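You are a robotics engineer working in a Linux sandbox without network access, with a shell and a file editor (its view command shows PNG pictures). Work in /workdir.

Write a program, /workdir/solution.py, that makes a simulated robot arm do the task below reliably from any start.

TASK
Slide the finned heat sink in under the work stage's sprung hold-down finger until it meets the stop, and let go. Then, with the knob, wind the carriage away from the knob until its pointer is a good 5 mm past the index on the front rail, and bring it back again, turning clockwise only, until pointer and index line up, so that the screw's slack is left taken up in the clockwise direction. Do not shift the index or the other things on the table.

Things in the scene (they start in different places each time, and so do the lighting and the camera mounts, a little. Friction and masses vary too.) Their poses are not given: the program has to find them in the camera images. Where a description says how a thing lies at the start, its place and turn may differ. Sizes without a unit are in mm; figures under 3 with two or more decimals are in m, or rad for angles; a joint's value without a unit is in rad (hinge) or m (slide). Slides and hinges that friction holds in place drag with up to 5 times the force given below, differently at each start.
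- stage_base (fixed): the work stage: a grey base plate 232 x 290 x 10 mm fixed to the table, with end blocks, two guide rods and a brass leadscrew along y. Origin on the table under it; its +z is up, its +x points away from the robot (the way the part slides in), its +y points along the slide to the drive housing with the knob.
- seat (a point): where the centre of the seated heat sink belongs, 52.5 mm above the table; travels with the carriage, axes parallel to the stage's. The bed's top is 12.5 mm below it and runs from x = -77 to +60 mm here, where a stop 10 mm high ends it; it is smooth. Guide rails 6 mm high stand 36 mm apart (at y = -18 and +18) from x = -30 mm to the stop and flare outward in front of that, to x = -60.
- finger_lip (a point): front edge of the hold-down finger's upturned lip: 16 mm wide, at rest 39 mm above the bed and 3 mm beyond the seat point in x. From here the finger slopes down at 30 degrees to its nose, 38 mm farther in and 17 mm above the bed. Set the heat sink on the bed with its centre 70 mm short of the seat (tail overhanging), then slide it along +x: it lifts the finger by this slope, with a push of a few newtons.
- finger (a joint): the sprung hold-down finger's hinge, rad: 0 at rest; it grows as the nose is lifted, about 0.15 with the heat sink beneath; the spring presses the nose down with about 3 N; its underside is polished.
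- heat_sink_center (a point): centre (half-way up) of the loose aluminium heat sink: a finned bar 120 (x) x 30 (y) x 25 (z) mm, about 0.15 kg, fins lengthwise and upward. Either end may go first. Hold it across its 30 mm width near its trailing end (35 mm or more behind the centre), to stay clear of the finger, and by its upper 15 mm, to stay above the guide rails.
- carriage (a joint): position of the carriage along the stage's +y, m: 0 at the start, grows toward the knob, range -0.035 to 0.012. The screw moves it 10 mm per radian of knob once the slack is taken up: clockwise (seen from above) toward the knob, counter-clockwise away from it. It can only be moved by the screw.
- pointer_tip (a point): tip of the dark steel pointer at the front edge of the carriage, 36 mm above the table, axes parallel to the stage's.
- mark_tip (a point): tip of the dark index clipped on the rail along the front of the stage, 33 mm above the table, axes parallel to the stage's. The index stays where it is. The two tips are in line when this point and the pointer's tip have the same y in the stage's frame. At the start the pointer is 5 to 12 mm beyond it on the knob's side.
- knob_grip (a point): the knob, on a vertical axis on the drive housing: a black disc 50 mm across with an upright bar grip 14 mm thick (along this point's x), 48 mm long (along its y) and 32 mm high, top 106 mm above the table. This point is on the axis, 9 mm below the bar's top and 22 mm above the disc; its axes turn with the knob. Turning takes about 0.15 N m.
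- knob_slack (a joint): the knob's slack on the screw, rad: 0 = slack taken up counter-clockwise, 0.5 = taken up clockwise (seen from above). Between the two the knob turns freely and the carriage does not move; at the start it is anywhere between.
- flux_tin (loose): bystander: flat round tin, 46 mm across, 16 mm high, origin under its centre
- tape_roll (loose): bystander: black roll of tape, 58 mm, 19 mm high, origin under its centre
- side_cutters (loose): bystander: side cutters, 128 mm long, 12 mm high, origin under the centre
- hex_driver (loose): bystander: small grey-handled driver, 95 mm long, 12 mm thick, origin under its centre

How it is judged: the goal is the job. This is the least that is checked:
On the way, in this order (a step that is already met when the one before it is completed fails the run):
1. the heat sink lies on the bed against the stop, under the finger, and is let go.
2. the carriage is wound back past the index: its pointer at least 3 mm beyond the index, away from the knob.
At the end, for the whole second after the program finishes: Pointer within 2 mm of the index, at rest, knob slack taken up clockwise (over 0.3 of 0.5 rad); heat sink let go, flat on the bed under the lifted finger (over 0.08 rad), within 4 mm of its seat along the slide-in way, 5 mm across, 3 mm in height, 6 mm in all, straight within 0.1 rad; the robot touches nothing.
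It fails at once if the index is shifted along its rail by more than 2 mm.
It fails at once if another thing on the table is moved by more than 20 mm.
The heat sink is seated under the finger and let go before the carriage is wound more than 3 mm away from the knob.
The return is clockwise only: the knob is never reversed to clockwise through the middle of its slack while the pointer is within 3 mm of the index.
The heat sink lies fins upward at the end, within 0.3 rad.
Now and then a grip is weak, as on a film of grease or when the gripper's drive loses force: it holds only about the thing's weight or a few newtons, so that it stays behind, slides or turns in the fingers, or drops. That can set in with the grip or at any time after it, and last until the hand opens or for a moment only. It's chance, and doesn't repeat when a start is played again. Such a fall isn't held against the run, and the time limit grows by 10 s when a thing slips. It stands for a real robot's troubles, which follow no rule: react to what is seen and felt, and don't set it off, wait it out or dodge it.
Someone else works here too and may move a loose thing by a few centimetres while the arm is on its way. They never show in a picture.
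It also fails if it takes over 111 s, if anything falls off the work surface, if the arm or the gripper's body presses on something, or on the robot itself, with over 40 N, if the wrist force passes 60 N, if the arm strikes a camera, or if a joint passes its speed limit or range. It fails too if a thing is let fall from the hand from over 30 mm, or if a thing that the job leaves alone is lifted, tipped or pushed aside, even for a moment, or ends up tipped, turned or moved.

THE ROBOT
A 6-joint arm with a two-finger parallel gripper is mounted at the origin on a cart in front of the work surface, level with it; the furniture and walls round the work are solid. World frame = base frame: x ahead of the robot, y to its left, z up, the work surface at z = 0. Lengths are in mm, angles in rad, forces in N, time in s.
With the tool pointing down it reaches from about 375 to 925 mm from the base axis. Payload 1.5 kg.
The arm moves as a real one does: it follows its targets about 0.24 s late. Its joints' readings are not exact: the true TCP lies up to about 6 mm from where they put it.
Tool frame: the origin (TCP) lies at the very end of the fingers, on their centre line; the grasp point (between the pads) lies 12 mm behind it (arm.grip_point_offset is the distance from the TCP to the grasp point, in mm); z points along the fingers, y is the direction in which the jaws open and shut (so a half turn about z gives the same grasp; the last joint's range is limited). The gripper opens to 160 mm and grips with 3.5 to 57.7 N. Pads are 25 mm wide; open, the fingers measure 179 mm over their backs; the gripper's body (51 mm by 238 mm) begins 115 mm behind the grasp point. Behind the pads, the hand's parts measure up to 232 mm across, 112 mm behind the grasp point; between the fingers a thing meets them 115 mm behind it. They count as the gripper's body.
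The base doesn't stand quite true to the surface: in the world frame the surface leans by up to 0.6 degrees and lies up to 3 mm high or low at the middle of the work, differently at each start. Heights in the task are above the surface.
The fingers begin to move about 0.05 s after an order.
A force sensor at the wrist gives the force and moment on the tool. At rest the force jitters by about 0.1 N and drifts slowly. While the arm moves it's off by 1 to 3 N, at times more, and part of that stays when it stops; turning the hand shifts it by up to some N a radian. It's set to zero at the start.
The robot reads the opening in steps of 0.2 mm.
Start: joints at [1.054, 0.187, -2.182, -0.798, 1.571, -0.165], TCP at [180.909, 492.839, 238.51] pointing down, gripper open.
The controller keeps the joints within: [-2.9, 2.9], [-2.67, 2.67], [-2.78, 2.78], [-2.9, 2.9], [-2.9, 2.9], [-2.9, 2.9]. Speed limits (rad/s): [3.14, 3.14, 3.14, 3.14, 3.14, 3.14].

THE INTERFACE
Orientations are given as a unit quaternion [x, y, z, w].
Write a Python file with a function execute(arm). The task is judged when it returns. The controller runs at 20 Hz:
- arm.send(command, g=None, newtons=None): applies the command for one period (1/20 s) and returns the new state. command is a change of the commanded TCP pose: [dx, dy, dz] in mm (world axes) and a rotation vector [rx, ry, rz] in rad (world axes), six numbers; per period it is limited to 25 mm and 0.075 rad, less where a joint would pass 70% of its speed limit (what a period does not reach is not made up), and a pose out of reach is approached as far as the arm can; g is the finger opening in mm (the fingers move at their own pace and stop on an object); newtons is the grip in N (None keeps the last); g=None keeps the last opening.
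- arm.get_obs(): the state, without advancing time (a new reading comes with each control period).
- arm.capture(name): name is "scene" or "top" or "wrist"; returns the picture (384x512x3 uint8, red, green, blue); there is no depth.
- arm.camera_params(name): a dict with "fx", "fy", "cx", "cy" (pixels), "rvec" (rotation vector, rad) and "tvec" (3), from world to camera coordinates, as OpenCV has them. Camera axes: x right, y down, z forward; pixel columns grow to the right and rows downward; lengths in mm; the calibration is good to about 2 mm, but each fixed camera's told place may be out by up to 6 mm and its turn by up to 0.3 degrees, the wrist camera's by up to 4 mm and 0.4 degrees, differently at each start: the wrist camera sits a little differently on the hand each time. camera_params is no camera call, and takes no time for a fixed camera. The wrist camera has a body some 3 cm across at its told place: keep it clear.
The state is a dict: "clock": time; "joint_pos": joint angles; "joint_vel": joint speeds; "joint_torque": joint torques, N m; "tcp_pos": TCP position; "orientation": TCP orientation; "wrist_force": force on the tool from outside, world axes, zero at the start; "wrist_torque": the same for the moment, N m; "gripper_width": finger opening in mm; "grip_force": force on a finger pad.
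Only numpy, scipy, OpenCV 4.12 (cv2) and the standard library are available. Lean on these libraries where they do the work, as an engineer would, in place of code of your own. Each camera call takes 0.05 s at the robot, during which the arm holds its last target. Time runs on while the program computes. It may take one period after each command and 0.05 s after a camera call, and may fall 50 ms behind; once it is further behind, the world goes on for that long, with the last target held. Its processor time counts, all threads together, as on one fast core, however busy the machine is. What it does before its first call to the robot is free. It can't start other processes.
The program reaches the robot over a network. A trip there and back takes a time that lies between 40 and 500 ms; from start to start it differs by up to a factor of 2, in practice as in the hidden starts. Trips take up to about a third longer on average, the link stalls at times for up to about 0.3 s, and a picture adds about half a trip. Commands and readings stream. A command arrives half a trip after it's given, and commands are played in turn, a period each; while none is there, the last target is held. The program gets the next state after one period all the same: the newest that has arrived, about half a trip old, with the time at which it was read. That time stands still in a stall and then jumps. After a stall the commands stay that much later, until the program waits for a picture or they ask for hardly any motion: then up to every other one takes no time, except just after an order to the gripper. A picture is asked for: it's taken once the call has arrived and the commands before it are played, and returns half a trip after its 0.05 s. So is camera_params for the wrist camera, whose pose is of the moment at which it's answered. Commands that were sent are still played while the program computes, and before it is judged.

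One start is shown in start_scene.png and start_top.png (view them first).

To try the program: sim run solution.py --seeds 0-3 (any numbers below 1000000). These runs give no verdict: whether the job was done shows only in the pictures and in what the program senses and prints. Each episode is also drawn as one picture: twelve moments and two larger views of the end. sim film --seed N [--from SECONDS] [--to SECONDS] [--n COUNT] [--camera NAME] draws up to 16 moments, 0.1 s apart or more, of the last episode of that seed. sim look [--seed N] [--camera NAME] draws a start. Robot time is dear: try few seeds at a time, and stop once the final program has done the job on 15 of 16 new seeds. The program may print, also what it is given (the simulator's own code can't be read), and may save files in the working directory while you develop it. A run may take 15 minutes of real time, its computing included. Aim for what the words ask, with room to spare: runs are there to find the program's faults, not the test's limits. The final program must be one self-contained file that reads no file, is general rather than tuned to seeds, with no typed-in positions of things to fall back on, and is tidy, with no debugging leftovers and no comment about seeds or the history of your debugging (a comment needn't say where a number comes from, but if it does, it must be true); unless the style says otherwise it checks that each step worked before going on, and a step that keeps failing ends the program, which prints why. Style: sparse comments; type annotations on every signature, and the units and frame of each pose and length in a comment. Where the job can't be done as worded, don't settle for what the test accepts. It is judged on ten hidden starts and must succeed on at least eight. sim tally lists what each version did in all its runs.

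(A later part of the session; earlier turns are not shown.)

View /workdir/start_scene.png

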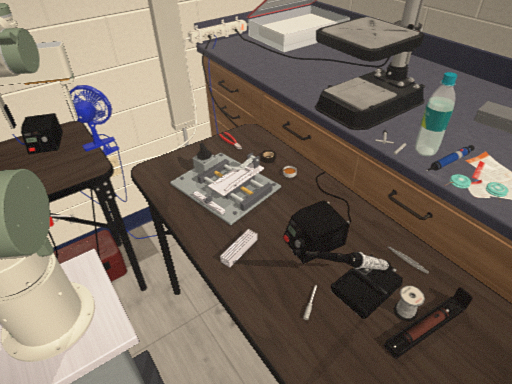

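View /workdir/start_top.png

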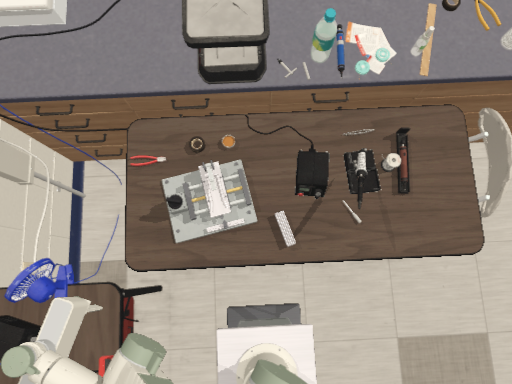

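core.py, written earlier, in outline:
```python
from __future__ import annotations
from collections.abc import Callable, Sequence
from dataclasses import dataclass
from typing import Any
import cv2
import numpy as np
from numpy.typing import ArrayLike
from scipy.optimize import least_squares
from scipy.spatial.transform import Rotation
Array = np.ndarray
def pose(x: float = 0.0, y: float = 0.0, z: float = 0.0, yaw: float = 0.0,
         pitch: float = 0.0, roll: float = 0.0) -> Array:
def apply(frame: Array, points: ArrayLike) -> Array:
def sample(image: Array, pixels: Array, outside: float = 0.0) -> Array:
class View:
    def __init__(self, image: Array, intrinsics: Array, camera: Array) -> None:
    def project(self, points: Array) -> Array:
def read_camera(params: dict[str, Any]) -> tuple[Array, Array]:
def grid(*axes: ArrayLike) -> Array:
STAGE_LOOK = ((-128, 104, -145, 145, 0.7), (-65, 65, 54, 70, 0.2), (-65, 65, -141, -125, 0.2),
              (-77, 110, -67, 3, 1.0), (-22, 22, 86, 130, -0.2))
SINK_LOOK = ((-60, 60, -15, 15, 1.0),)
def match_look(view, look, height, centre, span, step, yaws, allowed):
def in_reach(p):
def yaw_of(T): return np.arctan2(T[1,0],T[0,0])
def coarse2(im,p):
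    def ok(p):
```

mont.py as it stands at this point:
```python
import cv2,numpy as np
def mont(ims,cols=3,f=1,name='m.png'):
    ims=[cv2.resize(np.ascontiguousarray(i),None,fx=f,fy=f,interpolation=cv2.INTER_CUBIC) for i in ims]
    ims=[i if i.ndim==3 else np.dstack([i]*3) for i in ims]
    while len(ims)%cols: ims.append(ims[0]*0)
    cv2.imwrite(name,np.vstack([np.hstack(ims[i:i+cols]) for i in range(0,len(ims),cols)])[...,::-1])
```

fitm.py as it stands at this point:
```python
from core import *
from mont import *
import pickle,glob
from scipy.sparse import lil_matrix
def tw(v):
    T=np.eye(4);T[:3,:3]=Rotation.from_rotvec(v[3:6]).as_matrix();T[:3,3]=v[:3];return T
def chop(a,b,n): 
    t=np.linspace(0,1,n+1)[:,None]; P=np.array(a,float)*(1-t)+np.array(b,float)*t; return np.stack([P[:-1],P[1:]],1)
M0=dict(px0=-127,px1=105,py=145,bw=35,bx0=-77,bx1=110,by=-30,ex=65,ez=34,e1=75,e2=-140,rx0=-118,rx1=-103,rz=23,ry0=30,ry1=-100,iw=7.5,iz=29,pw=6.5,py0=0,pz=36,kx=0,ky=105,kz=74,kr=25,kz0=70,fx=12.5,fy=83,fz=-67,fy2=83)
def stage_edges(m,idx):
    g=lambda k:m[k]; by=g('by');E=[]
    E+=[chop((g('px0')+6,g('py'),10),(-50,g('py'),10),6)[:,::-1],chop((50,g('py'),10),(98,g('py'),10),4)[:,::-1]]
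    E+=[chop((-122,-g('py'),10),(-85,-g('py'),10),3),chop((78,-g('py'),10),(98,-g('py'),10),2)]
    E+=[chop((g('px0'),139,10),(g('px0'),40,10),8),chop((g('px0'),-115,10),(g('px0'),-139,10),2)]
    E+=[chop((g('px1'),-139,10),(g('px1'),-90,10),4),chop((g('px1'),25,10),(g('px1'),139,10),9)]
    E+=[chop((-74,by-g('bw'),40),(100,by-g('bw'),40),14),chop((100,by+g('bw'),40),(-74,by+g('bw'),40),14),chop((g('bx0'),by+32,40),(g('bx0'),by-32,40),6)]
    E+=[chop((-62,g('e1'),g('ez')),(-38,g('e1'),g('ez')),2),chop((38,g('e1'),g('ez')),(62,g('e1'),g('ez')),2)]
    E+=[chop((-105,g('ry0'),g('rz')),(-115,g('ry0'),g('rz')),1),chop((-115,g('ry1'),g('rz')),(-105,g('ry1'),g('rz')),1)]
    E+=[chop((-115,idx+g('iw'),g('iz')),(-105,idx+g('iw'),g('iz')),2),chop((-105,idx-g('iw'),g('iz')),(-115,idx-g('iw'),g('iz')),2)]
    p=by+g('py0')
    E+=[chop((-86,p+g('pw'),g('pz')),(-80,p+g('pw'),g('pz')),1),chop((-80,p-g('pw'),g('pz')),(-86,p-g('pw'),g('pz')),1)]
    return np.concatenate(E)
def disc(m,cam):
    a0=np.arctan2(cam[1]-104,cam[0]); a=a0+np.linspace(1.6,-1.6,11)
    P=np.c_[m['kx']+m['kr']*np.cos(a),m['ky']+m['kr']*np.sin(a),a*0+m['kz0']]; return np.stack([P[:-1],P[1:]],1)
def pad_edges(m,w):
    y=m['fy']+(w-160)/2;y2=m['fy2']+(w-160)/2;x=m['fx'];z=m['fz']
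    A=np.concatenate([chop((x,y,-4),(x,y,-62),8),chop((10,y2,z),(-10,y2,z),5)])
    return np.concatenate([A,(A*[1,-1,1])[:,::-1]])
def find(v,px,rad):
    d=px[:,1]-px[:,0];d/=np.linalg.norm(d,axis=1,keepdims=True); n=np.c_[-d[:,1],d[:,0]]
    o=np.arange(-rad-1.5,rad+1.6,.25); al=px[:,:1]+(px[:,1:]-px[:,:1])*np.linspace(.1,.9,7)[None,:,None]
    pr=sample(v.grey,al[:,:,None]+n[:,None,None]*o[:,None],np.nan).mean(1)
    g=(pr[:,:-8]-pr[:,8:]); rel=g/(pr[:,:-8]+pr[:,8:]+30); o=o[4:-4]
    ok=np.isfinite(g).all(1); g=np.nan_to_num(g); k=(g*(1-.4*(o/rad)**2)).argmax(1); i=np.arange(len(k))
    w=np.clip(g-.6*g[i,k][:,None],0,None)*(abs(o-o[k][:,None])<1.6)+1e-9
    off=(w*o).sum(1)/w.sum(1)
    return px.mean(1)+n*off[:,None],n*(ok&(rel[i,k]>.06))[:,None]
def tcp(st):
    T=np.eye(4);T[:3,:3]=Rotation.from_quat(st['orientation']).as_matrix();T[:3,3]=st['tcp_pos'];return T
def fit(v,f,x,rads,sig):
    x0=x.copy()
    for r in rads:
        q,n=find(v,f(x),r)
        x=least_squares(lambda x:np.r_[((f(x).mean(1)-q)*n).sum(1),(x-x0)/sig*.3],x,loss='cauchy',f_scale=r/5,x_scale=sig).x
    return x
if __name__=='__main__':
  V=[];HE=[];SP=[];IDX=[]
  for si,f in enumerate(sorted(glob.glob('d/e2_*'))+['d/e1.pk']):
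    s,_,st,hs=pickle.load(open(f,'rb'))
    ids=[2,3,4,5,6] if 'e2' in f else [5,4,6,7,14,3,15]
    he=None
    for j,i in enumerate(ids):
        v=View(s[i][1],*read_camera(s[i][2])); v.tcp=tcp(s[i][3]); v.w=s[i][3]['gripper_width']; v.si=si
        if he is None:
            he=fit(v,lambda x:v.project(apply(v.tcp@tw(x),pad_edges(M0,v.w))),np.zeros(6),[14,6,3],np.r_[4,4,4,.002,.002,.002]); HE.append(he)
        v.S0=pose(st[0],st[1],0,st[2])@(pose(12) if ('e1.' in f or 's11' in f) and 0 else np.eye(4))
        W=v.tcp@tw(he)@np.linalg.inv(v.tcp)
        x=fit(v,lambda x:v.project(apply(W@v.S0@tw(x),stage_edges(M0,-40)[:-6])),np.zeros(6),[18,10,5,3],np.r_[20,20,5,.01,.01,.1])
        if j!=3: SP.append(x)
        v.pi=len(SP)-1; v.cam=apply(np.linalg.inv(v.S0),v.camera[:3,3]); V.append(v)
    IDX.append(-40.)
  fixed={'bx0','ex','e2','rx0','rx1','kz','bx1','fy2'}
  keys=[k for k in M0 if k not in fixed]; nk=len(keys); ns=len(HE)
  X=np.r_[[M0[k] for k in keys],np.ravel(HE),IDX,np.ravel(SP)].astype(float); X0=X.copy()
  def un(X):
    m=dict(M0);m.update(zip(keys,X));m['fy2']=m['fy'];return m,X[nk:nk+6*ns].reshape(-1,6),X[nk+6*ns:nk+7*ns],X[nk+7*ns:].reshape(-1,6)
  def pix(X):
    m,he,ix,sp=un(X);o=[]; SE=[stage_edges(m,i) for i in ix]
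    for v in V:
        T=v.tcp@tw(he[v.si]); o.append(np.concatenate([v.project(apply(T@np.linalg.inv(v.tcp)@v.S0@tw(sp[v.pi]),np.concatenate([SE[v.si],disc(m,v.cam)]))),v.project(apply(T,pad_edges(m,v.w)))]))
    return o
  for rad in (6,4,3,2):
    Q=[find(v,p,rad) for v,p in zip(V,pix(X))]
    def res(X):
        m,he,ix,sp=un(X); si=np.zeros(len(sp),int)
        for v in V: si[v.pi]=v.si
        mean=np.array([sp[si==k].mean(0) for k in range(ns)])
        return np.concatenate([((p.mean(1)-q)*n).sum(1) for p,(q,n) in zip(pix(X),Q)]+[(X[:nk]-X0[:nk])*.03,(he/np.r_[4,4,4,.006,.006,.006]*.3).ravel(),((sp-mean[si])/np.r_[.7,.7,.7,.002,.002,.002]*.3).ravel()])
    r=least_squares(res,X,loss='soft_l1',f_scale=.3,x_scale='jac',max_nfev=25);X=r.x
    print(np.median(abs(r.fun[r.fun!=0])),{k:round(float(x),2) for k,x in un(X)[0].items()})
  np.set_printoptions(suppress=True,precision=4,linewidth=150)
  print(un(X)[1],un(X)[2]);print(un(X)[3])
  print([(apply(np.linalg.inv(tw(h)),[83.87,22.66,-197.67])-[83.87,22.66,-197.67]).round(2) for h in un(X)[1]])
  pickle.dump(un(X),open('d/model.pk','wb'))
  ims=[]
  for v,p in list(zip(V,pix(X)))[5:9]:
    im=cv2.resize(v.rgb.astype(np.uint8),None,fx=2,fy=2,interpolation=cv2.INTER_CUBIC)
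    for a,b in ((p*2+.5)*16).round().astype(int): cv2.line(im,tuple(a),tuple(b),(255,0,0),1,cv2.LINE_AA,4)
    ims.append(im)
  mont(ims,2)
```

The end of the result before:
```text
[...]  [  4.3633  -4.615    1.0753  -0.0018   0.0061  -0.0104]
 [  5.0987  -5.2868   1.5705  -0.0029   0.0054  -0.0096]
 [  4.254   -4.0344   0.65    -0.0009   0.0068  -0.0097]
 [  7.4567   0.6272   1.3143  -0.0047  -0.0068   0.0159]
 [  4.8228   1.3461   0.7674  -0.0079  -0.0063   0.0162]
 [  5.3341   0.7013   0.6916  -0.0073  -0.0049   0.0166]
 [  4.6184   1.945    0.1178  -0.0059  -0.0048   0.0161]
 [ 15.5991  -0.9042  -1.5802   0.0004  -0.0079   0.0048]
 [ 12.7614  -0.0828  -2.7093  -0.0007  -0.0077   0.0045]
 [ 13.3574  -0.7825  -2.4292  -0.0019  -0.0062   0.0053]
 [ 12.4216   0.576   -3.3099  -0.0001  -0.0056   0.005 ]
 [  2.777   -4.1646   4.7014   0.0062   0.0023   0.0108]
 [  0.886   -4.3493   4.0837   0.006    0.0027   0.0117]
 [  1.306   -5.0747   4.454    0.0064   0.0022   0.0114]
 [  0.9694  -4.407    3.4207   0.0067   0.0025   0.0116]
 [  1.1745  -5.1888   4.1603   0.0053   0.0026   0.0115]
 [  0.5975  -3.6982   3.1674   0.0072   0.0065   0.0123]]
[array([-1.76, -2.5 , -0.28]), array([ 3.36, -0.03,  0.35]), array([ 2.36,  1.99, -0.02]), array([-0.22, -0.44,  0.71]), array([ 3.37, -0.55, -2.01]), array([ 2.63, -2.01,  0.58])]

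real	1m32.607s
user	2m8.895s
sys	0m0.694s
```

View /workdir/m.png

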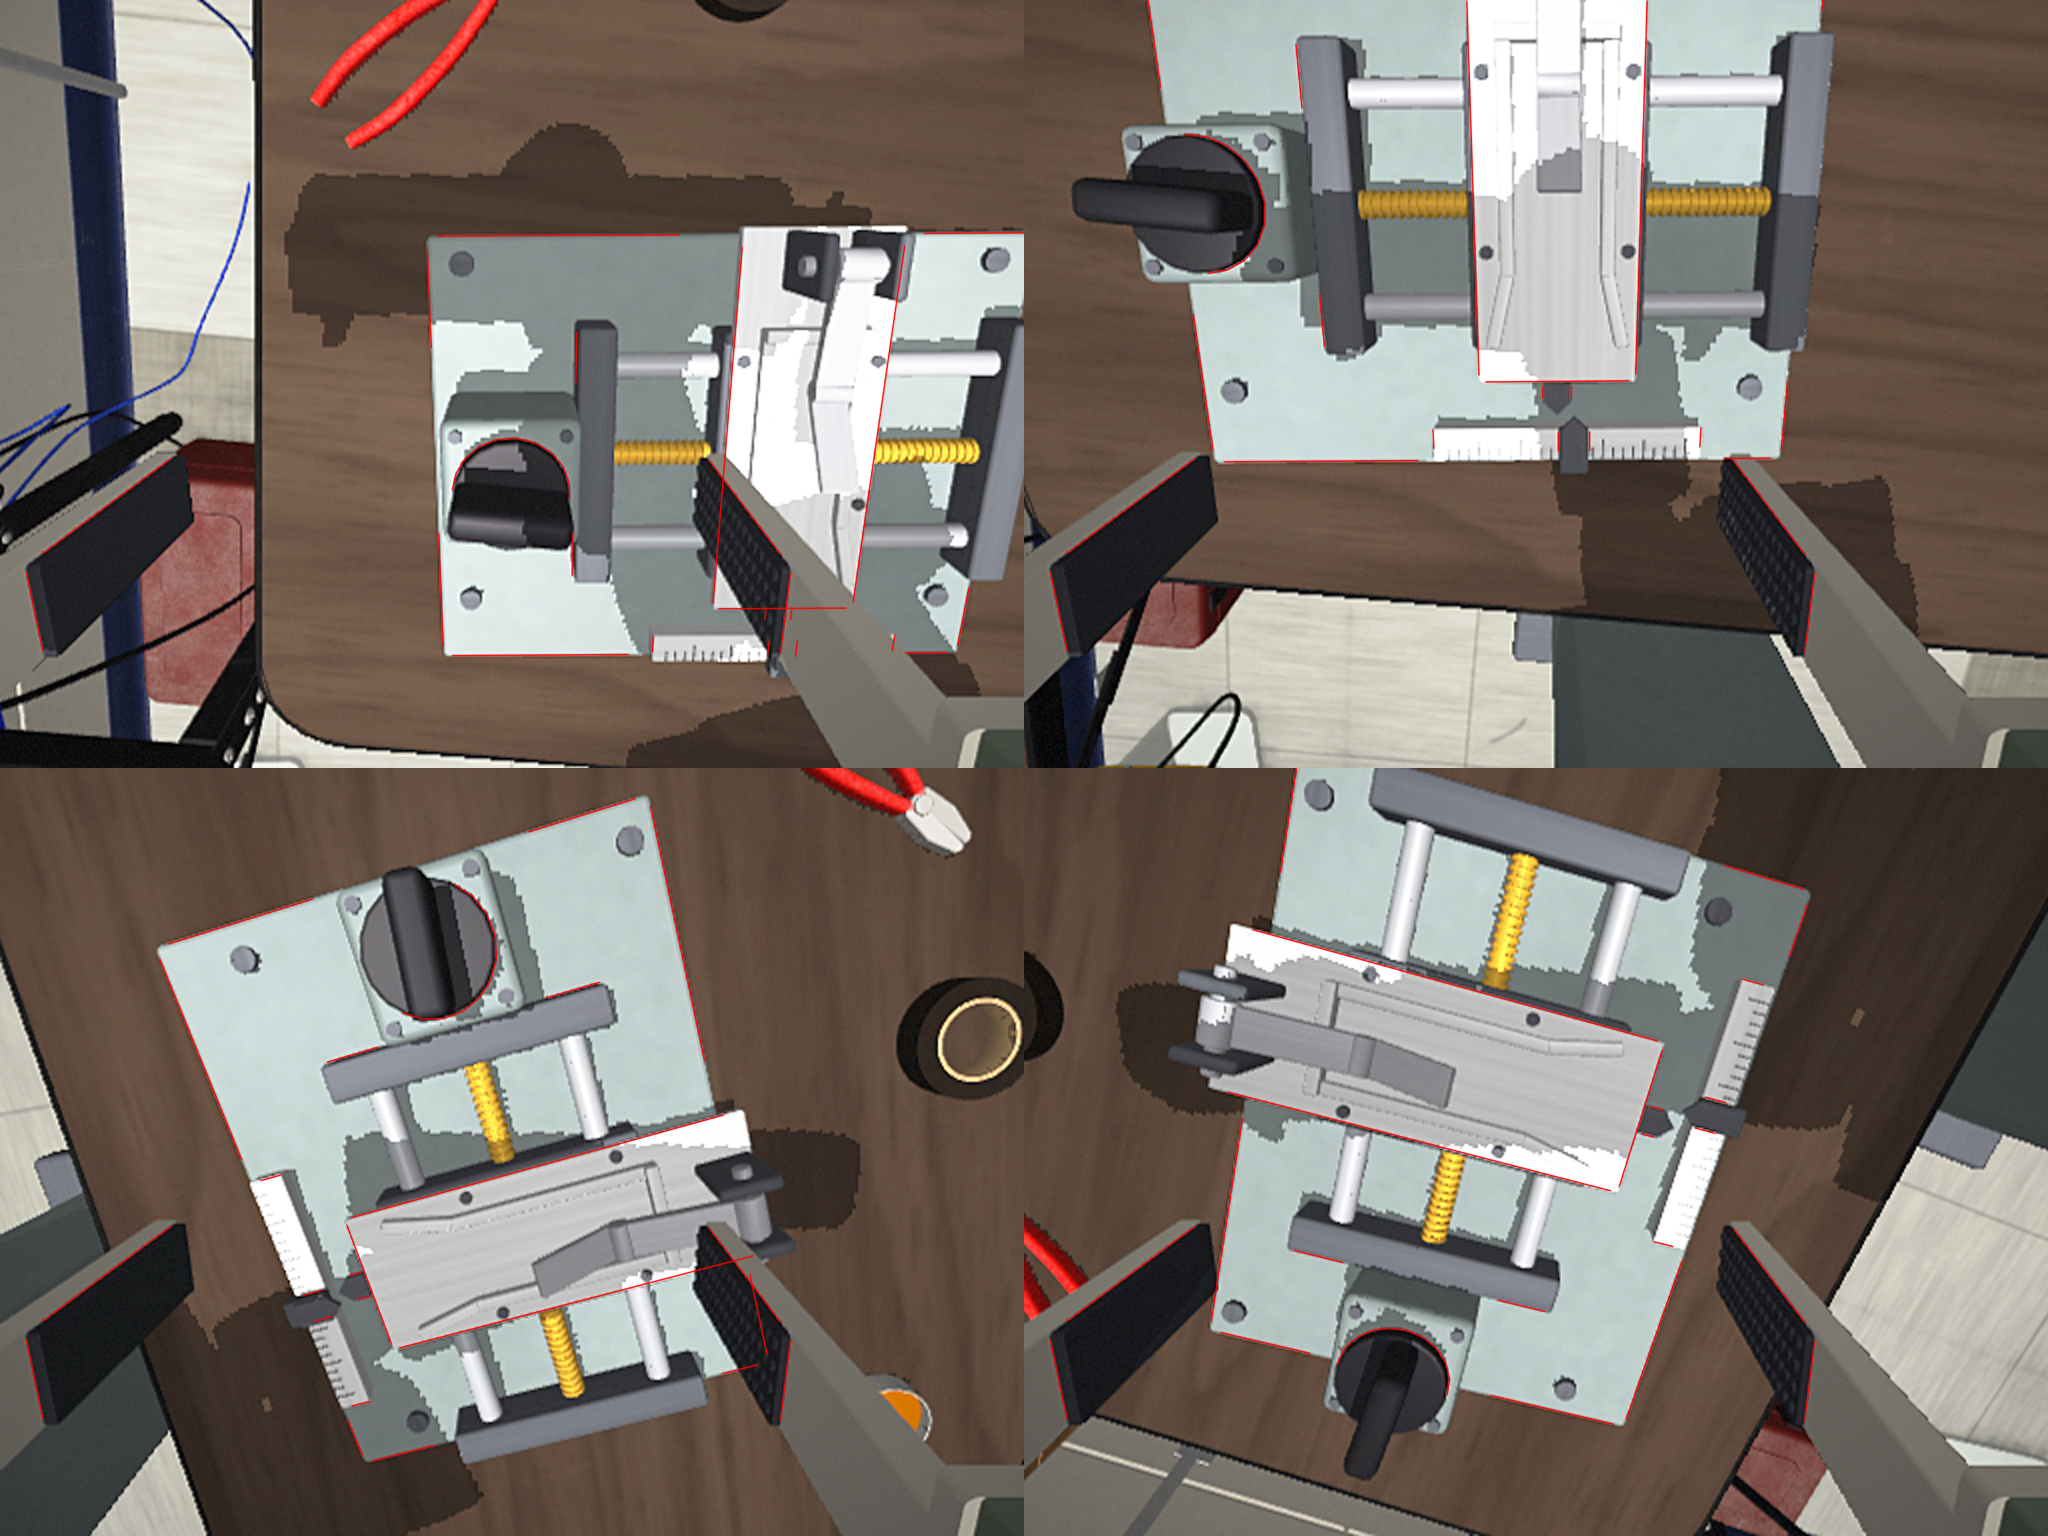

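```bash
cd /workdir; python3 - <<'E'
s=open('fitm.py').read()
s=s.replace("fy2=83)","fy2=83,k1=0,fs=0,du=0,dv=0)")
s=s.replace("    return o\n","    c=V[0].intrinsics[:2,2]; return [c+[m['du'],m['dv']]+(p-c)*(1+m['fs']/100+m['k1']/100*(((p-c)/335)**2).sum(-1,keepdims=True)) for p in o]\n")
s=s.replace("for rad in (6,4,3,2)","for rad in (6,3,2)")
open('fitm2.py','w').write(s)
E
python3 fitm2.py | tail -n 36 | cut -c1-700
```

```text
0.11329284468612286 {'px0': -125.84, 'px1': 103.5, 'py': 143.58, 'bw': 34.79, 'bx0': -77.0, 'bx1': 110.0, 'by': -29.86, 'ex': 65.0, 'ez': 33.6, 'e1': 74.54, 'e2': -140.0, 'rx0': -118.0, 'rx1': -103.0, 'rz': 22.59, 'ry0': 29.67, 'ry1': -99.31, 'iw': 7.55, 'iz': 26.92, 'pw': 6.75, 'py0': 0.39, 'pz': 37.33, 'kx': -0.45, 'ky': 104.36, 'kz': 74.0, 'kr': 24.96, 'kz0': 70.65, 'fx': 11.48, 'fy': 82.76, 'fz': -66.87, 'fy2': 82.76, 'k1': -0.15, 'fs': 0.74, 'du': 0.2, 'dv': 2.12}
0.10526394999506622 {'px0': -125.84, 'px1': 103.39, 'py': 143.53, 'bw': 34.76, 'bx0': -77.0, 'bx1': 110.0, 'by': -29.81, 'ex': 65.0, 'ez': 33.58, 'e1': 74.51, 'e2': -140.0, 'rx0': -118.0, 'rx1': -103.0, 'rz': 22.63, 'ry0': 29.66, 'ry1': -99.23, 'iw': 7.46, 'iz': 26.97, 'pw': 6.63, 'py0': 0.18, 'pz': 36.8, 'kx': -0.5, 'ky': 104.33, 'kz': 74.0, 'kr': 24.95, 'kz0': 70.57, 'fx': 11.34, 'fy': 82.76, 'fz': -68.59, 'fy2': 82.76, 'k1': -0.17, 'fs': 0.55, 'du': 0.2, 'dv': 1.79}
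0.09799895010090653 {'px0': -125.87, 'px1': 103.55, 'py': 143.64, 'bw': 34.79, 'bx0': -77.0, 'bx1': 110.0, 'by': -29.85, 'ex': 65.0, 'ez': 33.55, 'e1': 74.57, 'e2': -140.0, 'rx0': -118.0, 'rx1': -103.0, 'rz': 22.62, 'ry0': 29.67, 'ry1': -99.33, 'iw': 7.47, 'iz': 26.97, 'pw': 6.52, 'py0': 0.06, 'pz': 36.3, 'kx': -0.45, 'ky': 104.41, 'kz': 74.0, 'kr': 24.97, 'kz0': 70.59, 'fx': 11.24, 'fy': 82.82, 'fz': -66.69, 'fy2': 82.82, 'k1': -0.16, 'fs': 0.51, 'du': 0.21, 'dv': 1.76}
[[ 2.4613  3.256   0.1761 -0.0052  0.0018  0.0037]
 [-2.7624 -0.9556 -0.7206  0.0031  0.0009  0.0044]
 [-1.0764 -2.6516  0.0073  0.004   0.0052 -0.0013]
 [ 0.2438  0.1144 -1.2249  0.0023 -0.0011 -0.0013]
 [-2.7233  1.5468  1.9216 -0.006   0.0015  0.0024]
 [-1.9117  1.022  -0.873   0.0057  0.0024 -0.0016]] [-34.6963 -38.0596 -41.3825 -36.667  -35.4638 -38.043 ]
[[ -3.5105  -9.019    0.3784   0.0036  -0.0107  -0.0095]
 [ -6.3169  -8.416   -0.9664   0.0042  -0.0116  -0.0083]
 [ -5.5169  -8.8938  -0.5067   0.0037  -0.0106  -0.0081]
 [ -6.3772  -7.7757  -0.9427   0.0043  -0.0108  -0.008 ]
 [ 10.2612 -11.0627  -2.2764  -0.0022  -0.0014   0.0096]
 [  7.6696 -10.563   -3.5829  -0.0038   0.0004   0.0113]
 [  8.0862 -11.0953  -3.56    -0.0032   0.0028   0.0115]
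 [  7.9724   2.1617  -0.3609  -0.1209  -0.002    0.0502]
 [  7.4357  -5.2134   0.6192  -0.0004   0.0036  -0.01  ]
 [  4.3954  -4.6471  -0.6891  -0.0021   0.0057  -0.0104]
 [  5.1511  -5.2965  -0.2467  -0.0031   0.0054  -0.0098]
 [  4.2067  -4.0725  -0.8286  -0.001    0.0064  -0.0098]
 [  7.6519   0.6687  -0.3071  -0.0061  -0.0067   0.0162]
 [  4.8475   1.3212  -0.9989  -0.0082  -0.0067   0.0163]
 [  5.386    0.6882  -1.1179  -0.0076  -0.0049   0.0165]
 [  4.577    1.9116  -1.3603  -0.0061  -0.0053   0.0161]
 [ 15.812   -0.8391  -3.1811  -0.0009  -0.008    0.0051]
 [ 12.7924  -0.0956  -4.4878  -0.0011  -0.0083   0.0045]
 [ 13.4072  -0.7848  -4.2795  -0.0021  -0.0062   0.0053]
 [ 12.3687   0.5608  -4.8096  -0.0002  -0.0061   0.0051]
 [  2.8495  -4.1025   2.9762   0.005    0.0021   0.011 ]
 [  0.9115  -4.3558   2.2854   0.0057   0.0024   0.0117]
 [  1.3525  -5.0718   2.5932   0.0064   0.002    0.0113]
 [  0.9178  -4.4338   1.9841   0.0063   0.0024   0.0113]
 [  1.2229  -5.1837   2.3003   0.0052   0.0026   0.0114]
 [  0.5093  -3.7212   1.7171   0.0071   0.0061   0.0122]]
[array([-2.03, -2.53,  0.07]), array([ 3.04, -0.03,  0.72]), array([2.07, 1.98, 0.34]), array([-0.5 , -0.46,  1.08]), array([ 3.08, -0.57, -1.66]), array([ 2.34, -2.01,  0.96])]
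```

```bash
cd /workdir; cat > hull.py <<'E'
from core import *
from mont import *
import pickle,glob
ims=[]
for f in sorted(glob.glob('d/e2_*'))+['d/e1.pk']:
    s,_,st,hs=pickle.load(open(f,'rb'))
    G=grid(np.arange(300,900,10),np.arange(-600,601,10),np.arange(0,260,10))
    occ=True; row=[]
    for i in (0,1):
        v=View(s[i][1],*read_camera(s[i][2]))
        wood=np.median(sample(v.rgb,v.project(G[10:50,20:100,0])).reshape(-1,3),axis=0)
        b=cv2.GaussianBlur(v.rgb,(0,0),.7)
        warm=lambda c:(c[...,0]-c[...,2])/(c[...,0]+c[...,2]+4)
        m=((warm(b)<.55*warm(wood))&(b[...,0]<.85*wood[0])).astype(np.uint8)
        m=cv2.dilate(cv2.morphologyEx(m,cv2.MORPH_OPEN,np.ones((2,2))),np.ones((3,3)))
        occ=occ&(sample(m.astype(np.float32),v.project(G))>.2)
        im=s[i][1].copy(); im[m>0]=(0,255,0); row.append(im)
    h=(occ*G[...,2]).max(2)
    print(f,wood,G[occ&(G[...,2]>140)&(G[...,0]<560)&(G[...,0]>400)][[0,-1]].tolist())
    row.append(cv2.resize(cv2.applyColorMap(h[::-1,::-1].astype(np.uint8),cv2.COLORMAP_JET)[...,::-1],(512,384),interpolation=0))
    ims+=row
mont(ims,6,.65)
s=pickle.load(open('d/e1.pk','rb'))[0]
E
python3 hull.py
```

View /workdir/m.png

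```text
d/e2_525_80.pk [100.90869   78.805176  62.703125] [[500.0, -300.0, 230.0], [550.0, -200.0, 160.0]]
d/e2_565_235.pk [98.60156 79.16797 64.71582] [[490.0, -300.0, 220.0], [550.0, -190.0, 150.0]]
d/e2_570_165.pk [89.22949 68.84473 54.40674] [[510.0, -300.0, 230.0], [550.0, -210.0, 150.0]]
d/e2_590_195.pk [83.14844  66.666016 53.626953] [[510.0, -310.0, 220.0], [550.0, -210.0, 180.0]]
d/e2_s11.pk [81.998535 63.65039  51.430176] [[490.0, -300.0, 250.0], [550.0, -200.0, 160.0]]
d/e1.pk [98.60449 80.78711 67.60791] [[500.0, -300.0, 230.0], [550.0, -140.0, 210.0]]
```

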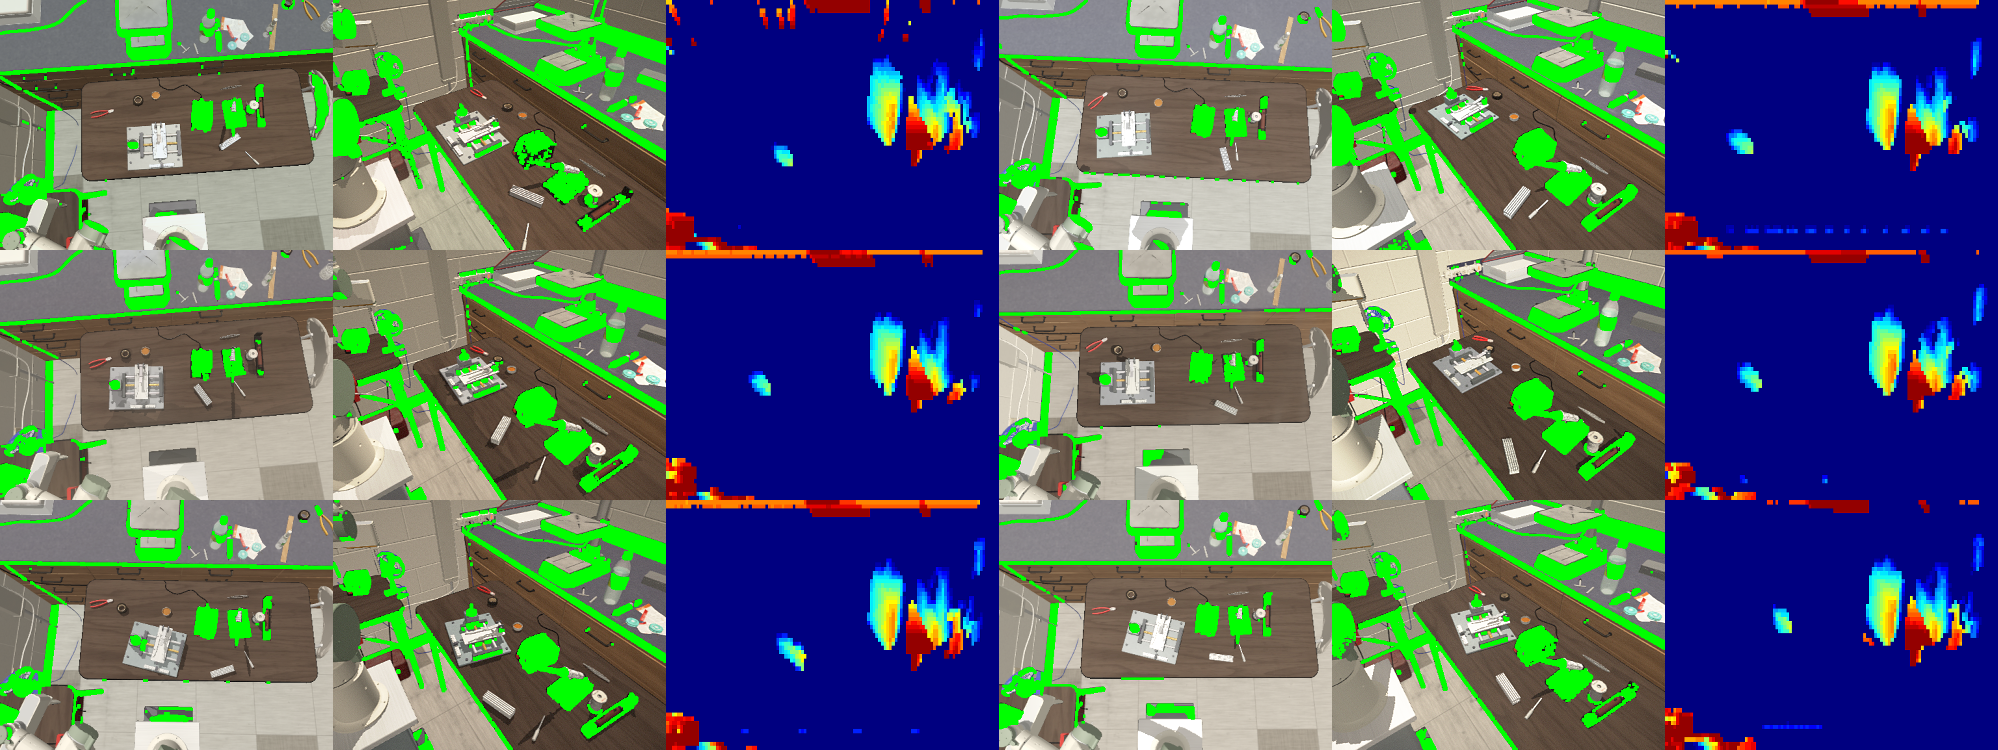

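```bash
cd /workdir; cat > p1.py <<'E'
"""Seat the heat sink on the work stage, then wind the pointer onto the index, clockwise last.

Units everywhere: lengths in mm, angles in rad, forces in N, times in s, image places in px.
A pose is a 4x4 matrix, in the world frame unless its comment names another one.
  stage frame: on the table, x = 0 at the seat, y = 0 in the middle of the base plate,
               +x the way the sink slides in, +y toward the knob, +z up.
  sink frame:  under the heat sink's centre, x along the fins, +z up.
  tool frame:  at the TCP, +z along the fingers, y across the jaws, +x toward the wrist camera.
An edge list is an (N, 2, 3) array of short segments, each seen with its bright side on the left.
"""
from __future__ import annotations

from collections.abc import Callable, Sequence
from dataclasses import dataclass
from itertools import product
from typing import Any

import cv2
import numpy as np
from numpy.linalg import inv, norm
from numpy.typing import ArrayLike
from scipy.ndimage import distance_transform_edt, map_coordinates
from scipy.optimize import least_squares
from scipy.spatial.transform import Rotation

Array = np.ndarray

# Stage frame, mm.
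PLATE_FRONT, PLATE_BACK, PLATE_HALF_WIDTH, PLATE_TOP = -126.3, 104.6, 144.5, 10.0
BED_FRONT, BED_HALF_WIDTH, BED_TOP = -77.0, 35.0, 40.0
CARRIAGE_HOME = -30.0
KNOB_Y, DISC_RADIUS, DISC_BOTTOM, DISC_TOP, BAR_TOP = 105.0, 25.0, 70.5, 75.0, 106.0
KNOB_TCP_HEIGHT = 85.0
SET_DOWN_X = -66.0
CARRY_HEIGHT = BED_TOP + 12.0
# Sink frame, mm.
SINK_LENGTH, SINK_WIDTH, SINK_HEIGHT = 120.0, 30.0, 25.0
FIN_PITCH = 6.7
SINK_TCP_HEIGHT = 11.5
TAIL_GRIP_X = -44.0
# Seen from above, in the thing's own frame: x from, x to, y from, y to (mm) and brightness.
STAGE_LOOK = ((PLATE_FRONT, PLATE_BACK, -PLATE_HALF_WIDTH, PLATE_HALF_WIDTH, 0.7),
              (-65, 65, 57, 75, 0.2), (-65, 65, -143, -125, 0.2),
              (BED_FRONT, 110, -65, 5, 1.0), (-22, 22, 83, 127, -0.2))
SINK_LOOK = ((-SINK_LENGTH / 2, SINK_LENGTH / 2, -SINK_WIDTH / 2, SINK_WIDTH / 2, 1.0),)

BAR_THICKNESS, BAR_LENGTH = 14.0, 48.0  # mm
SCREW_LEAD = 10.0  # mm of carriage per rad of knob
KNOB_SLACK = 0.5  # rad
OVERRUN = 7.5  # mm that the pointer is wound past the index
PERIOD = 0.05  # s


class Failure(Exception):
    """A step did not work."""


# ---------------------------------------------------------------- geometry

def pose(x: float = 0.0, y: float = 0.0, z: float = 0.0, yaw: float = 0.0,
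         pitch: float = 0.0, roll: float = 0.0) -> Array:
    out = np.eye(4)
    out[:3, :3] = Rotation.from_euler("ZYX", [yaw, pitch, roll]).as_matrix()
    out[:3, 3] = x, y, z
    return out


def tool_down(x: float, y: float, z: float, yaw: float = 0.0, pitch: float = 0.0) -> Array:
    """Tool pose with the fingers pointing down and the camera side facing along yaw."""
    return pose(x, y, z, yaw, pitch, np.pi)


def raised(frame: Array, height: float) -> Array:
    return pose(z=height) @ frame


def yaw_of(frame: Array) -> float:
    return float(np.arctan2(frame[1, 0], frame[0, 0]))


def apply(frame: Array, points: ArrayLike) -> Array:
    points = np.asarray(points, float)
    return (points.reshape(-1, 3) @ frame[:3, :3].T + frame[:3, 3]).reshape(points.shape)


def grid(*axes: ArrayLike) -> Array:
    return np.stack(np.meshgrid(*axes, indexing="ij"), axis=-1).astype(float)


def around(reach: float, step: float) -> Array:
    count = round(reach / step)
    return np.arange(-count, count + 1) * step


def chain(points: Array) -> Array:
    return np.stack([points[:-1], points[1:]], axis=1)


def line(start: ArrayLike, end: ArrayLike, count: int) -> Array:
    return chain(np.linspace(start, end, count + 1))


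def arc(centre: ArrayLike, radius: float, start: float, end: float, count: int) -> Array:
    angles = np.linspace(start, end, count + 1)
    return chain(centre + radius * np.c_[np.cos(angles), np.sin(angles), 0 * angles])


def with_mirror(edges: Array) -> Array:
    """The edges and their mirror image in y = 0."""
    return np.concatenate([edges, (edges * [1, -1, 1])[:, ::-1]])


# ---------------------------------------------------------------- pictures

def sample(image: Array, pixels: Array, outside: float = np.nan) -> Array:
    places = pixels.reshape(len(pixels), -1, 2).astype(np.float32)
    values = cv2.remap(image, places, None, cv2.INTER_LINEAR, borderValue=outside)
    return values.reshape(pixels.shape[:-1] + image.shape[2:])


def read_camera(params: dict[str, Any]) -> tuple[Array, Array]:
    """Intrinsic matrix (px) and world pose of a camera."""
    intrinsics = np.array([[params["fx"], 0, params["cx"]], [0, params["fy"], params["cy"]], [0, 0, 1]])
    world_to_camera = pose(*params["tvec"])
    world_to_camera[:3, :3] = Rotation.from_rotvec(np.array(params["rvec"])).as_matrix()
    return intrinsics, inv(world_to_camera)


def dark_side(pixels: Array) -> Array:
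    """Unit normals of image segments (..., 2, 2), pointing to their dark side."""
    along = pixels[..., 1, :] - pixels[..., 0, :]
    return along[..., ::-1] * [-1, 1] / norm(along, axis=-1, keepdims=True)


@dataclass
class Fit:
    params: Array
    visible: Array  # per segment
    matched: Array  # per segment

    def share(self, part: slice = slice(None)) -> float:
        return float(self.matched[part].sum() / max(self.visible[part].sum(), 4))


class View:
    """A picture and the world pose of the camera that took it."""

    def __init__(self, image: Array, intrinsics: Array, camera: Array) -> None:
        self.rgb = image.astype(np.float32)
        self.grey = self.rgb.mean(axis=2)
        self.intrinsics = intrinsics
        self.camera = camera

    def project(self, points: Array) -> Array:
        rays = apply(self.intrinsics @ inv(self.camera)[:3], points)
        return rays[..., :2] / rays[..., 2:]

    def eye_in(self, frame: Array) -> Array:
        return apply(inv(frame), self.camera[:3, 3])

    def hide(self, corners: Array) -> None:
        """Blank out a convex body, given by its world corners."""
        hull = cv2.convexHull(self.project(corners.reshape(-1, 3)).round().astype(np.int32))
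        self.grey[cv2.fillConvexPoly(np.zeros(self.grey.shape, np.uint8), hull, 1) > 0] = np.nan

    def contrast(self, candidates: Array, reach: float) -> Array:
        """Score of each world edge list in a stack, from the brightness reach px to either side."""
        pixels = self.project(candidates)
        middles, across = (pixels[..., 0, :] + pixels[..., 1, :]) / 2, reach * dark_side(pixels)
        ratio = (sample(self.grey, middles - across) + 15) / (sample(self.grey, middles + across) + 15)
        return np.nan_to_num(np.tanh(1.5 * np.log(ratio)), nan=0.1).mean(axis=-1)

    def find_edges(self, edges: Array, reach: float) -> tuple[Array, Array, Array]:
        """Per segment: the image edge within reach px, its normal (zero if none), and if it is in sight."""
        pixels = self.project(edges)
        normals = dark_side(pixels)
        offsets = around(reach + 1.5, 0.25)
        stations = np.linspace(pixels[:, 0], pixels[:, 1], 9, axis=1)[:, 1:-1]
        profiles = sample(self.grey, stations[:, :, None] + normals[:, None, None] * offsets[:, None])
        profiles = profiles.mean(axis=1)
        visible = np.isfinite(profiles).all(axis=1)
        bright, dark, offsets = profiles[:, :-8], profiles[:, 8:], offsets[4:-4]
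        drop = np.nan_to_num(bright - dark)
        peak = np.arange(len(edges)), (drop * (1 - 0.4 * (offsets / reach) ** 2)).argmax(axis=1)
        weights = np.maximum(drop - 0.6 * drop[peak][:, None], 1e-9)
        weights *= abs(offsets - offsets[peak[1], None]) < 1.6
        shift = weights @ offsets / weights.sum(axis=1)
        clear = visible & (drop[peak] > 0.05 * (bright[peak] + dark[peak] + 30))
        return pixels.mean(axis=1) + normals * shift[:, None], normals * clear[:, None], visible

    def fit(self, model: Callable[[Array], Array], spread: Sequence[float],
            reaches: Sequence[float]) -> Fit:
        """Fit the parameters of a world edge model; each is expected within its spread of zero."""
        def residuals(params: Array, found: Array, normals: Array) -> Array:
            misses = ((self.project(model(params)).mean(axis=1) - found) * normals).sum(axis=1)
            return np.r_[misses, np.tile(0.1 * params / spread, 16)]

        best = np.zeros(len(spread))
        for reach in reaches:
            found, normals, visible = self.find_edges(model(best), reach)
            best = least_squares(residuals, best, args=(found, normals), loss="cauchy",
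                                 f_scale=reach / 5, x_scale=spread, ftol=1e-3, max_nfev=20).x
        misses = residuals(best, found, normals)[:len(found)]
        return Fit(best, visible, normals.any(axis=1) & (abs(misses) < 0.9))

    def search(self, frame: Array, edges: Array, shifts: Array, turns: Array, reach: float) -> Array:
        """The frame, turned and shifted so that its edges match the picture best."""
        shifts = shifts.reshape(-1, 3)
        scores = [self.contrast(apply(frame @ pose(yaw=turn), edges + shifts[:, None, None]), reach)
                  for turn in turns]
        turn, shift = np.unravel_index(np.argmax(scores), (len(turns), len(shifts)))
        return frame @ pose(yaw=turns[turn]) @ pose(*shifts[shift])


# ---------------------------------------------------------------- fixed cameras

def match_look(top: View, look: Sequence[Sequence[float]], yaws: Array,
               excluded: Callable[[Array], Array] | None = None) -> tuple[float, Array]:
    """Best match of a look on the table within the arm's reach: correlation and pose."""
    step, border, height = 4.0, 12.0, 18.0  # mm
    ground = grid(600 + around(420, step), around(680, step), [height])[:, :, 0]  # world
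    brightness = cv2.GaussianBlur(np.log(top.grey + 25), (0, 0), 0.7)
    flat = sample(brightness - np.median(brightness), top.project(ground), 0.0)
    x0, x1, y0, y1 = np.array(look[0][:4]) + border * np.array([-1, 1, -1, 1])
    axis = around(np.hypot(max(-x0, x1), max(-y0, y1)), step)
    half = len(axis) // 2
    centres = ground[half:-half, half:-half]
    allowed = (centres[..., 0] > 320) & (norm(centres, axis=-1) < 850)
    if excluded:
        allowed &= ~excluded(centres)
    best = (-1.0, np.eye(4))
    for yaw in yaws:
        x, y, _ = np.moveaxis(apply(pose(yaw=-yaw), grid(axis, axis, [0])[:, :, 0]), -1, 0)
        template = np.zeros(x.shape, np.float32)
        for left, right, low, high, shade in look:
            template[(left <= x) & (x <= right) & (low <= y) & (y <= high)] = shade
        mask = ((x0 <= x) & (x <= x1) & (y0 <= y) & (y <= y1)).astype(np.float32)
        scores = cv2.matchTemplate(flat, template, cv2.TM_CCOEFF_NORMED, mask=mask)
        scores = np.where(allowed & (abs(scores) <= 1), scores, -1.0)
        peak = np.unravel_index(scores.argmax(), scores.shape)
        if scores[peak] > best[0]:
            best = (float(scores[peak]), pose(*centres[peak][:2], 0.0, yaw))
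    return best


def over_plate(stage: Array, points: Array, margin: float) -> Array:
    x, y, _ = np.moveaxis(apply(inv(stage), points), -1, 0)
    return (PLATE_FRONT - margin < x) & (x < PLATE_BACK + margin) & (abs(y) < PLATE_HALF_WIDTH + margin)


class Clutter:
    """Distance to the space that black equipment may fill, from its silhouettes in several views."""

    STEP = 10.0  # mm

    def __init__(self, views: Sequence[View]) -> None:
        voxels = grid(600 + around(220, self.STEP), around(520, self.STEP),
                      140 + around(110, self.STEP))  # world
        self.origin = voxels[0, 0, 0]
        filled = np.ones(voxels.shape[:3], bool)
        for view in views:
            pixels = view.project(voxels)
            red, _, blue = cv2.split(cv2.GaussianBlur(view.rgb, (0, 0), 0.8))
            warmth = (red - blue) / (red + blue + 4)
            wood_red, wood_warmth = (np.nanmedian(sample(layer, pixels[:, :, 0])) for layer in (red, warmth))
            black = (warmth < 0.6 * wood_warmth) & (red < 0.85 * wood_red)
            filled &= sample(cv2.dilate(black.astype(np.float32), np.ones((3, 3))), pixels, 0.0) > 0.2
        self.distances = distance_transform_edt(~filled) * self.STEP

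    def clearance(self, points: Array) -> float:
        """Least distance (mm) from the world points."""
        cells = (points.reshape(-1, 3) - self.origin) / self.STEP
        inside = np.clip(cells, 0, np.array(self.distances.shape) - 1)
        within = map_coordinates(self.distances, inside.T, order=1)
        return float(np.hypot(within, self.STEP * norm(cells - inside, axis=1)).min())


# ---------------------------------------------------------------- wrist camera

@dataclass
class Stage:
    frame: Array  # world pose of the stage frame
    carriage: float = CARRIAGE_HOME  # y of the seat and the pointer, stage frame, mm

    def seat(self) -> Array:
        """World pose of the sink frame when the sink is seated."""
        return self.frame @ pose(0.0, self.carriage, BED_TOP)


def pad_edges(opening: float) -> Array:
    """Borders of the black pads against the fingers, tool frame."""
    y = opening / 2 + 2.85
    return with_mirror(np.concatenate([line((11.4, y, -4), (11.4, y, -62), 8),
                                       line((10, y, -67.6), (-10, y, -67.6), 5)]))


def base_edges(eye: Array) -> Array:
    """Edges of the stage's fixed parts as seen from eye, both in the stage frame."""
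    front, back, side, z = PLATE_FRONT, PLATE_BACK, PLATE_HALF_WIDTH, PLATE_TOP
    facing = np.arctan2(eye[1] - KNOB_Y, eye[0])
    return np.concatenate([
        line((-50, side, z), (-120, side, z), 6), line((98, side, z), (50, side, z), 4),
        line((-120, -side, z), (-85, -side, z), 3), line((78, -side, z), (98, -side, z), 2),
        line((front, 139, z), (front, 40, z), 8), line((front, -115, z), (front, -139, z), 2),
        line((back, -139, z), (back, -90, z), 4), line((back, 25, z), (back, 139, z), 9),
        line((-105, 29.8, 22.7), (-115, 29.8, 22.7), 1), line((-115, -99.8, 22.7), (-105, -99.8, 22.7), 1),
        arc((0, KNOB_Y, DISC_BOTTOM), DISC_RADIUS, facing + 1.5, facing - 1.5, 10)])


def carriage_edges() -> Array:
    """Edges of the bed, its screws and the pointer, stage frame, for a carriage at y = 0."""
    return with_mirror(np.concatenate([
        line((70, BED_HALF_WIDTH, BED_TOP), (-74, BED_HALF_WIDTH, BED_TOP), 10),
        line((BED_FRONT, 32, BED_TOP), (BED_FRONT, 0, BED_TOP), 3),
        line((-86, 6.5, 36.4), (-80, 6.5, 36.4), 2)]))


def measure_stage(view: View, stage: Stage, play: float = 0.0) -> Stage:
    """Refine the stage's pose; its carriage may have moved by up to play mm."""
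    fixed, moving = base_edges(view.eye_in(stage.frame)), carriage_edges()
    frame, carriage = stage.frame, stage.carriage
    if play:
        frame = frame @ pose(*view.fit(lambda p: apply(frame @ pose(*p), fixed), (2, 2, 1), (5, 2)).params)
        found = view.search(frame @ pose(y=carriage), moving, grid(0, around(play, 0.5), 0), np.zeros(1), 1.5)
        carriage = (inv(frame) @ found)[1, 3]

    def model(params: Array) -> Array:
        return apply(frame @ pose(*params[:6]), np.concatenate([moving + [0, carriage + params[6], 0], fixed]))

    fit = view.fit(model, (4, 4, 4, 0.02, 0.008, 0.008, 3 if play else 0.01), (3, 2) if play else (7, 4, 2))
    if min(fit.share(), fit.share(slice(len(moving)))) < 0.5 or fit.matched.sum() < 15:
        raise Failure("the wrist camera cannot make out the stage")
    return Stage(frame @ pose(*fit.params[:6]), carriage + fit.params[6])


def measure_index(view: View, stage: Stage) -> float:
    """The index's y in the stage frame, mm."""
    edges = with_mirror(line((-115, 7.5, 27), (-104, 7.5, 27), 3))
    found = view.search(stage.frame @ pose(y=stage.carriage), edges,
                        grid(0, around(20, 0.25), 0), np.zeros(1), 1.2)
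    fit = view.fit(lambda p: apply(found @ pose(y=p[0]), edges), (3,), (2, 2))
    if fit.share() < 0.6:
        raise Failure("the wrist camera cannot make out the index")
    return float((inv(stage.frame) @ found)[1, 3] + fit.params[0])


def measure_bar(view: View, stage: Stage) -> float:
    """Direction of the knob's bar in the stage frame, in (-pi, 0], from its silhouette."""
    ends = [arc((sign * (BAR_LENGTH / 2 - 3), side * (BAR_THICKNESS / 2 - 3), z), 3, 0, 2 * np.pi, 8)[:, 0]
            for sign, side, z in product((-1, 1), (-1, 1), (DISC_TOP, BAR_TOP - 1.5))]
    knob = stage.frame @ pose(y=KNOB_Y)
    disc = view.project(apply(knob, arc((0, 0, DISC_TOP), DISC_RADIUS, 0, 2 * np.pi, 32)[:, 0]))
    zoom, corner = 3, disc.mean(axis=0) - 70  # px
    patch = sample(view.grey, corner + grid(*[np.arange(140 * zoom) / zoom] * 2)[..., ::-1])

    def region(pixels: Array) -> Array:
        hull = cv2.convexHull(((pixels - corner) * zoom).round().astype(np.int32))
        return cv2.fillConvexPoly(np.zeros(patch.shape, np.uint8), hull, 1) > 0

    on_disc = region(disc)
    limit = 1.25 * np.nanpercentile(patch[on_disc], 85) + 12
    blackness = np.nan_to_num(np.clip((limit - patch) / 8, -1, 1)) * ~on_disc
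    angles = np.linspace(0, -np.pi, 120, endpoint=False)
    scores = [blackness[region(view.project(apply(knob @ pose(yaw=angle), np.concatenate(ends))))].sum()
              for angle in angles]
    if max(scores) < 100 * zoom ** 2:
        raise Failure("the wrist camera cannot make out the knob's bar")
    return float(angles[np.argmax(scores)])


def sink_edges(eye: Array) -> Array:
    """Silhouette of the heat sink as seen from eye, both in the sink frame."""
    x, y = SINK_LENGTH / 2, SINK_WIDTH / 2
    edges = []
    for sign in (1, -1):
        z = 0.0 if sign * eye[1] > y else SINK_HEIGHT - 1
        edges.append(line((sign * (x - 3), sign * y, z), (-sign * (x - 3), sign * y, z), 10))
        z = 0.0 if sign * eye[0] > x else SINK_HEIGHT - 0.5
        edges += [line((sign * x, fin - sign, z), (sign * x, fin + sign, z), 1)
                  for fin in around(2 * FIN_PITCH, FIN_PITCH)]
    return np.concatenate(edges)


def measure_sink(view: View, guess: Array, play: float) -> Array | None:
    """Pose of the sink against the table, within play mm of the guess; None if it is not there."""
    sink = guess
    for reach, step in ((play, 4.0), (4.0, 1.0)):
        shifts = grid(around(reach, step), around(reach, step), 0)
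        sink = view.search(sink, sink_edges(view.eye_in(sink)), shifts,
                           around(reach / 100, step / 50), step + 1)
    edges = sink_edges(view.eye_in(sink))
    fit = view.fit(lambda p: apply(sink @ pose(*p), edges), (4, 4, 4, 0.05), (5, 3, 2))
    return sink @ pose(*fit.params) if fit.share() > 0.65 and fit.matched.sum() >= 12 else None
E
cat > t1.py <<'E'
from p1 import *
import pickle,glob,time
from fitm import tcp as T
np.set_printoptions(suppress=True,precision=2,linewidth=150)
for f in sorted(glob.glob('d/e2_*')):
    s,_,st,hs=pickle.load(open(f,'rb')); t=time.process_time()
    top=View(s[0][1],*read_camera(s[0][2])); sc,fr=match_look(top,STAGE_LOOK,around(.6,.06)); sc2,sk=match_look(top,SINK_LOOK,around(1.5,.12),lambda p:over_plate(fr,p,10))
    cl=Clutter([top,View(s[1][1],*read_camera(s[1][2]))]); print(f,sc,sc2,cl.clearance(np.array([498,-314,181.])),cl.clearance(grid(np.arange(380,480,10),np.arange(-250,-100,10),np.arange(0,250,10))),time.process_time()-t)
    v=View(s[3][1],*read_camera(s[3][2])); tc=T(s[3][3]); e=pad_edges(160)
    seen=v.search(tc,e,grid(around(6,1),around(6,1),around(4,2)),np.zeros(1),2)
    ft=v.fit(lambda p:apply(seen@pose(*p),e),(3,3,3,.004,.004,.004),(4,2)); seen=seen@pose(*ft.params); print(ft.share(),(inv(tc)@seen)[:3,3],ft.params[:2:-1]*1000)
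    mount=inv(seen)@v.camera
    S=None
    for i in (3,2,4,5,6,7):
        t=time.process_time()
        v=View(s[i][1],v.intrinsics,T(s[i][3])@mount)
        if i==7:
            k=measure_sink(v,sk,50); print(None if k is None else (k[:3,3],yaw_of(k)),time.process_time()-t);continue
        if S is None:
            ed=np.concatenate([base_edges(v.eye_in(fr)),carriage_edges()+[0,-30,0]])
            S=Stage(v.search(fr,ed,grid(around(24,3),around(24,3),0),around(.06,.03),4))
        S=measure_stage(v,S,0 if i==3 else 6)
        print(i,S.frame[:3,3],round(S.carriage,2),round(measure_index(v,S),2) if i!=2 else '',round(measure_bar(v,S),2) if i in(2,4) else '',round(time.process_time()-t,2))
E
OMP_NUM_THREADS=1 OPENBLAS_NUM_THREADS=1 python3 t1.py
```

```text
d/e2_525_80.pk 0.8008041977882385 0.9125142693519592 13.514337781593724 0.0 0.549189088
1.0 [1.52 3.31 0.4 ] [-3.12 -0.29  2.73]
3 [518.23  71.23  -0.67] -30.0 -35.1  0.05
2 [520.11  70.06   0.64] -30.27  -1.73 0.05
Traceback (most recent call last):
  File "/workdir/t1.py", line 23, in <module>
    print(i,S.frame[:3,3],round(S.carriage,2),round(measure_index(v,S),2) if i!=2 else '',round(measure_bar(v,S),2) if i in(2,4) else '',round(time.process_time()-t,2))
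                                                    ~~~~~~~~~~~~~^^^^^
  File "/workdir/p1.py", line 343, in measure_index
    raise Failure("the wrist camera cannot make out the index")
p1.Failure: the wrist camera cannot make out the index
```

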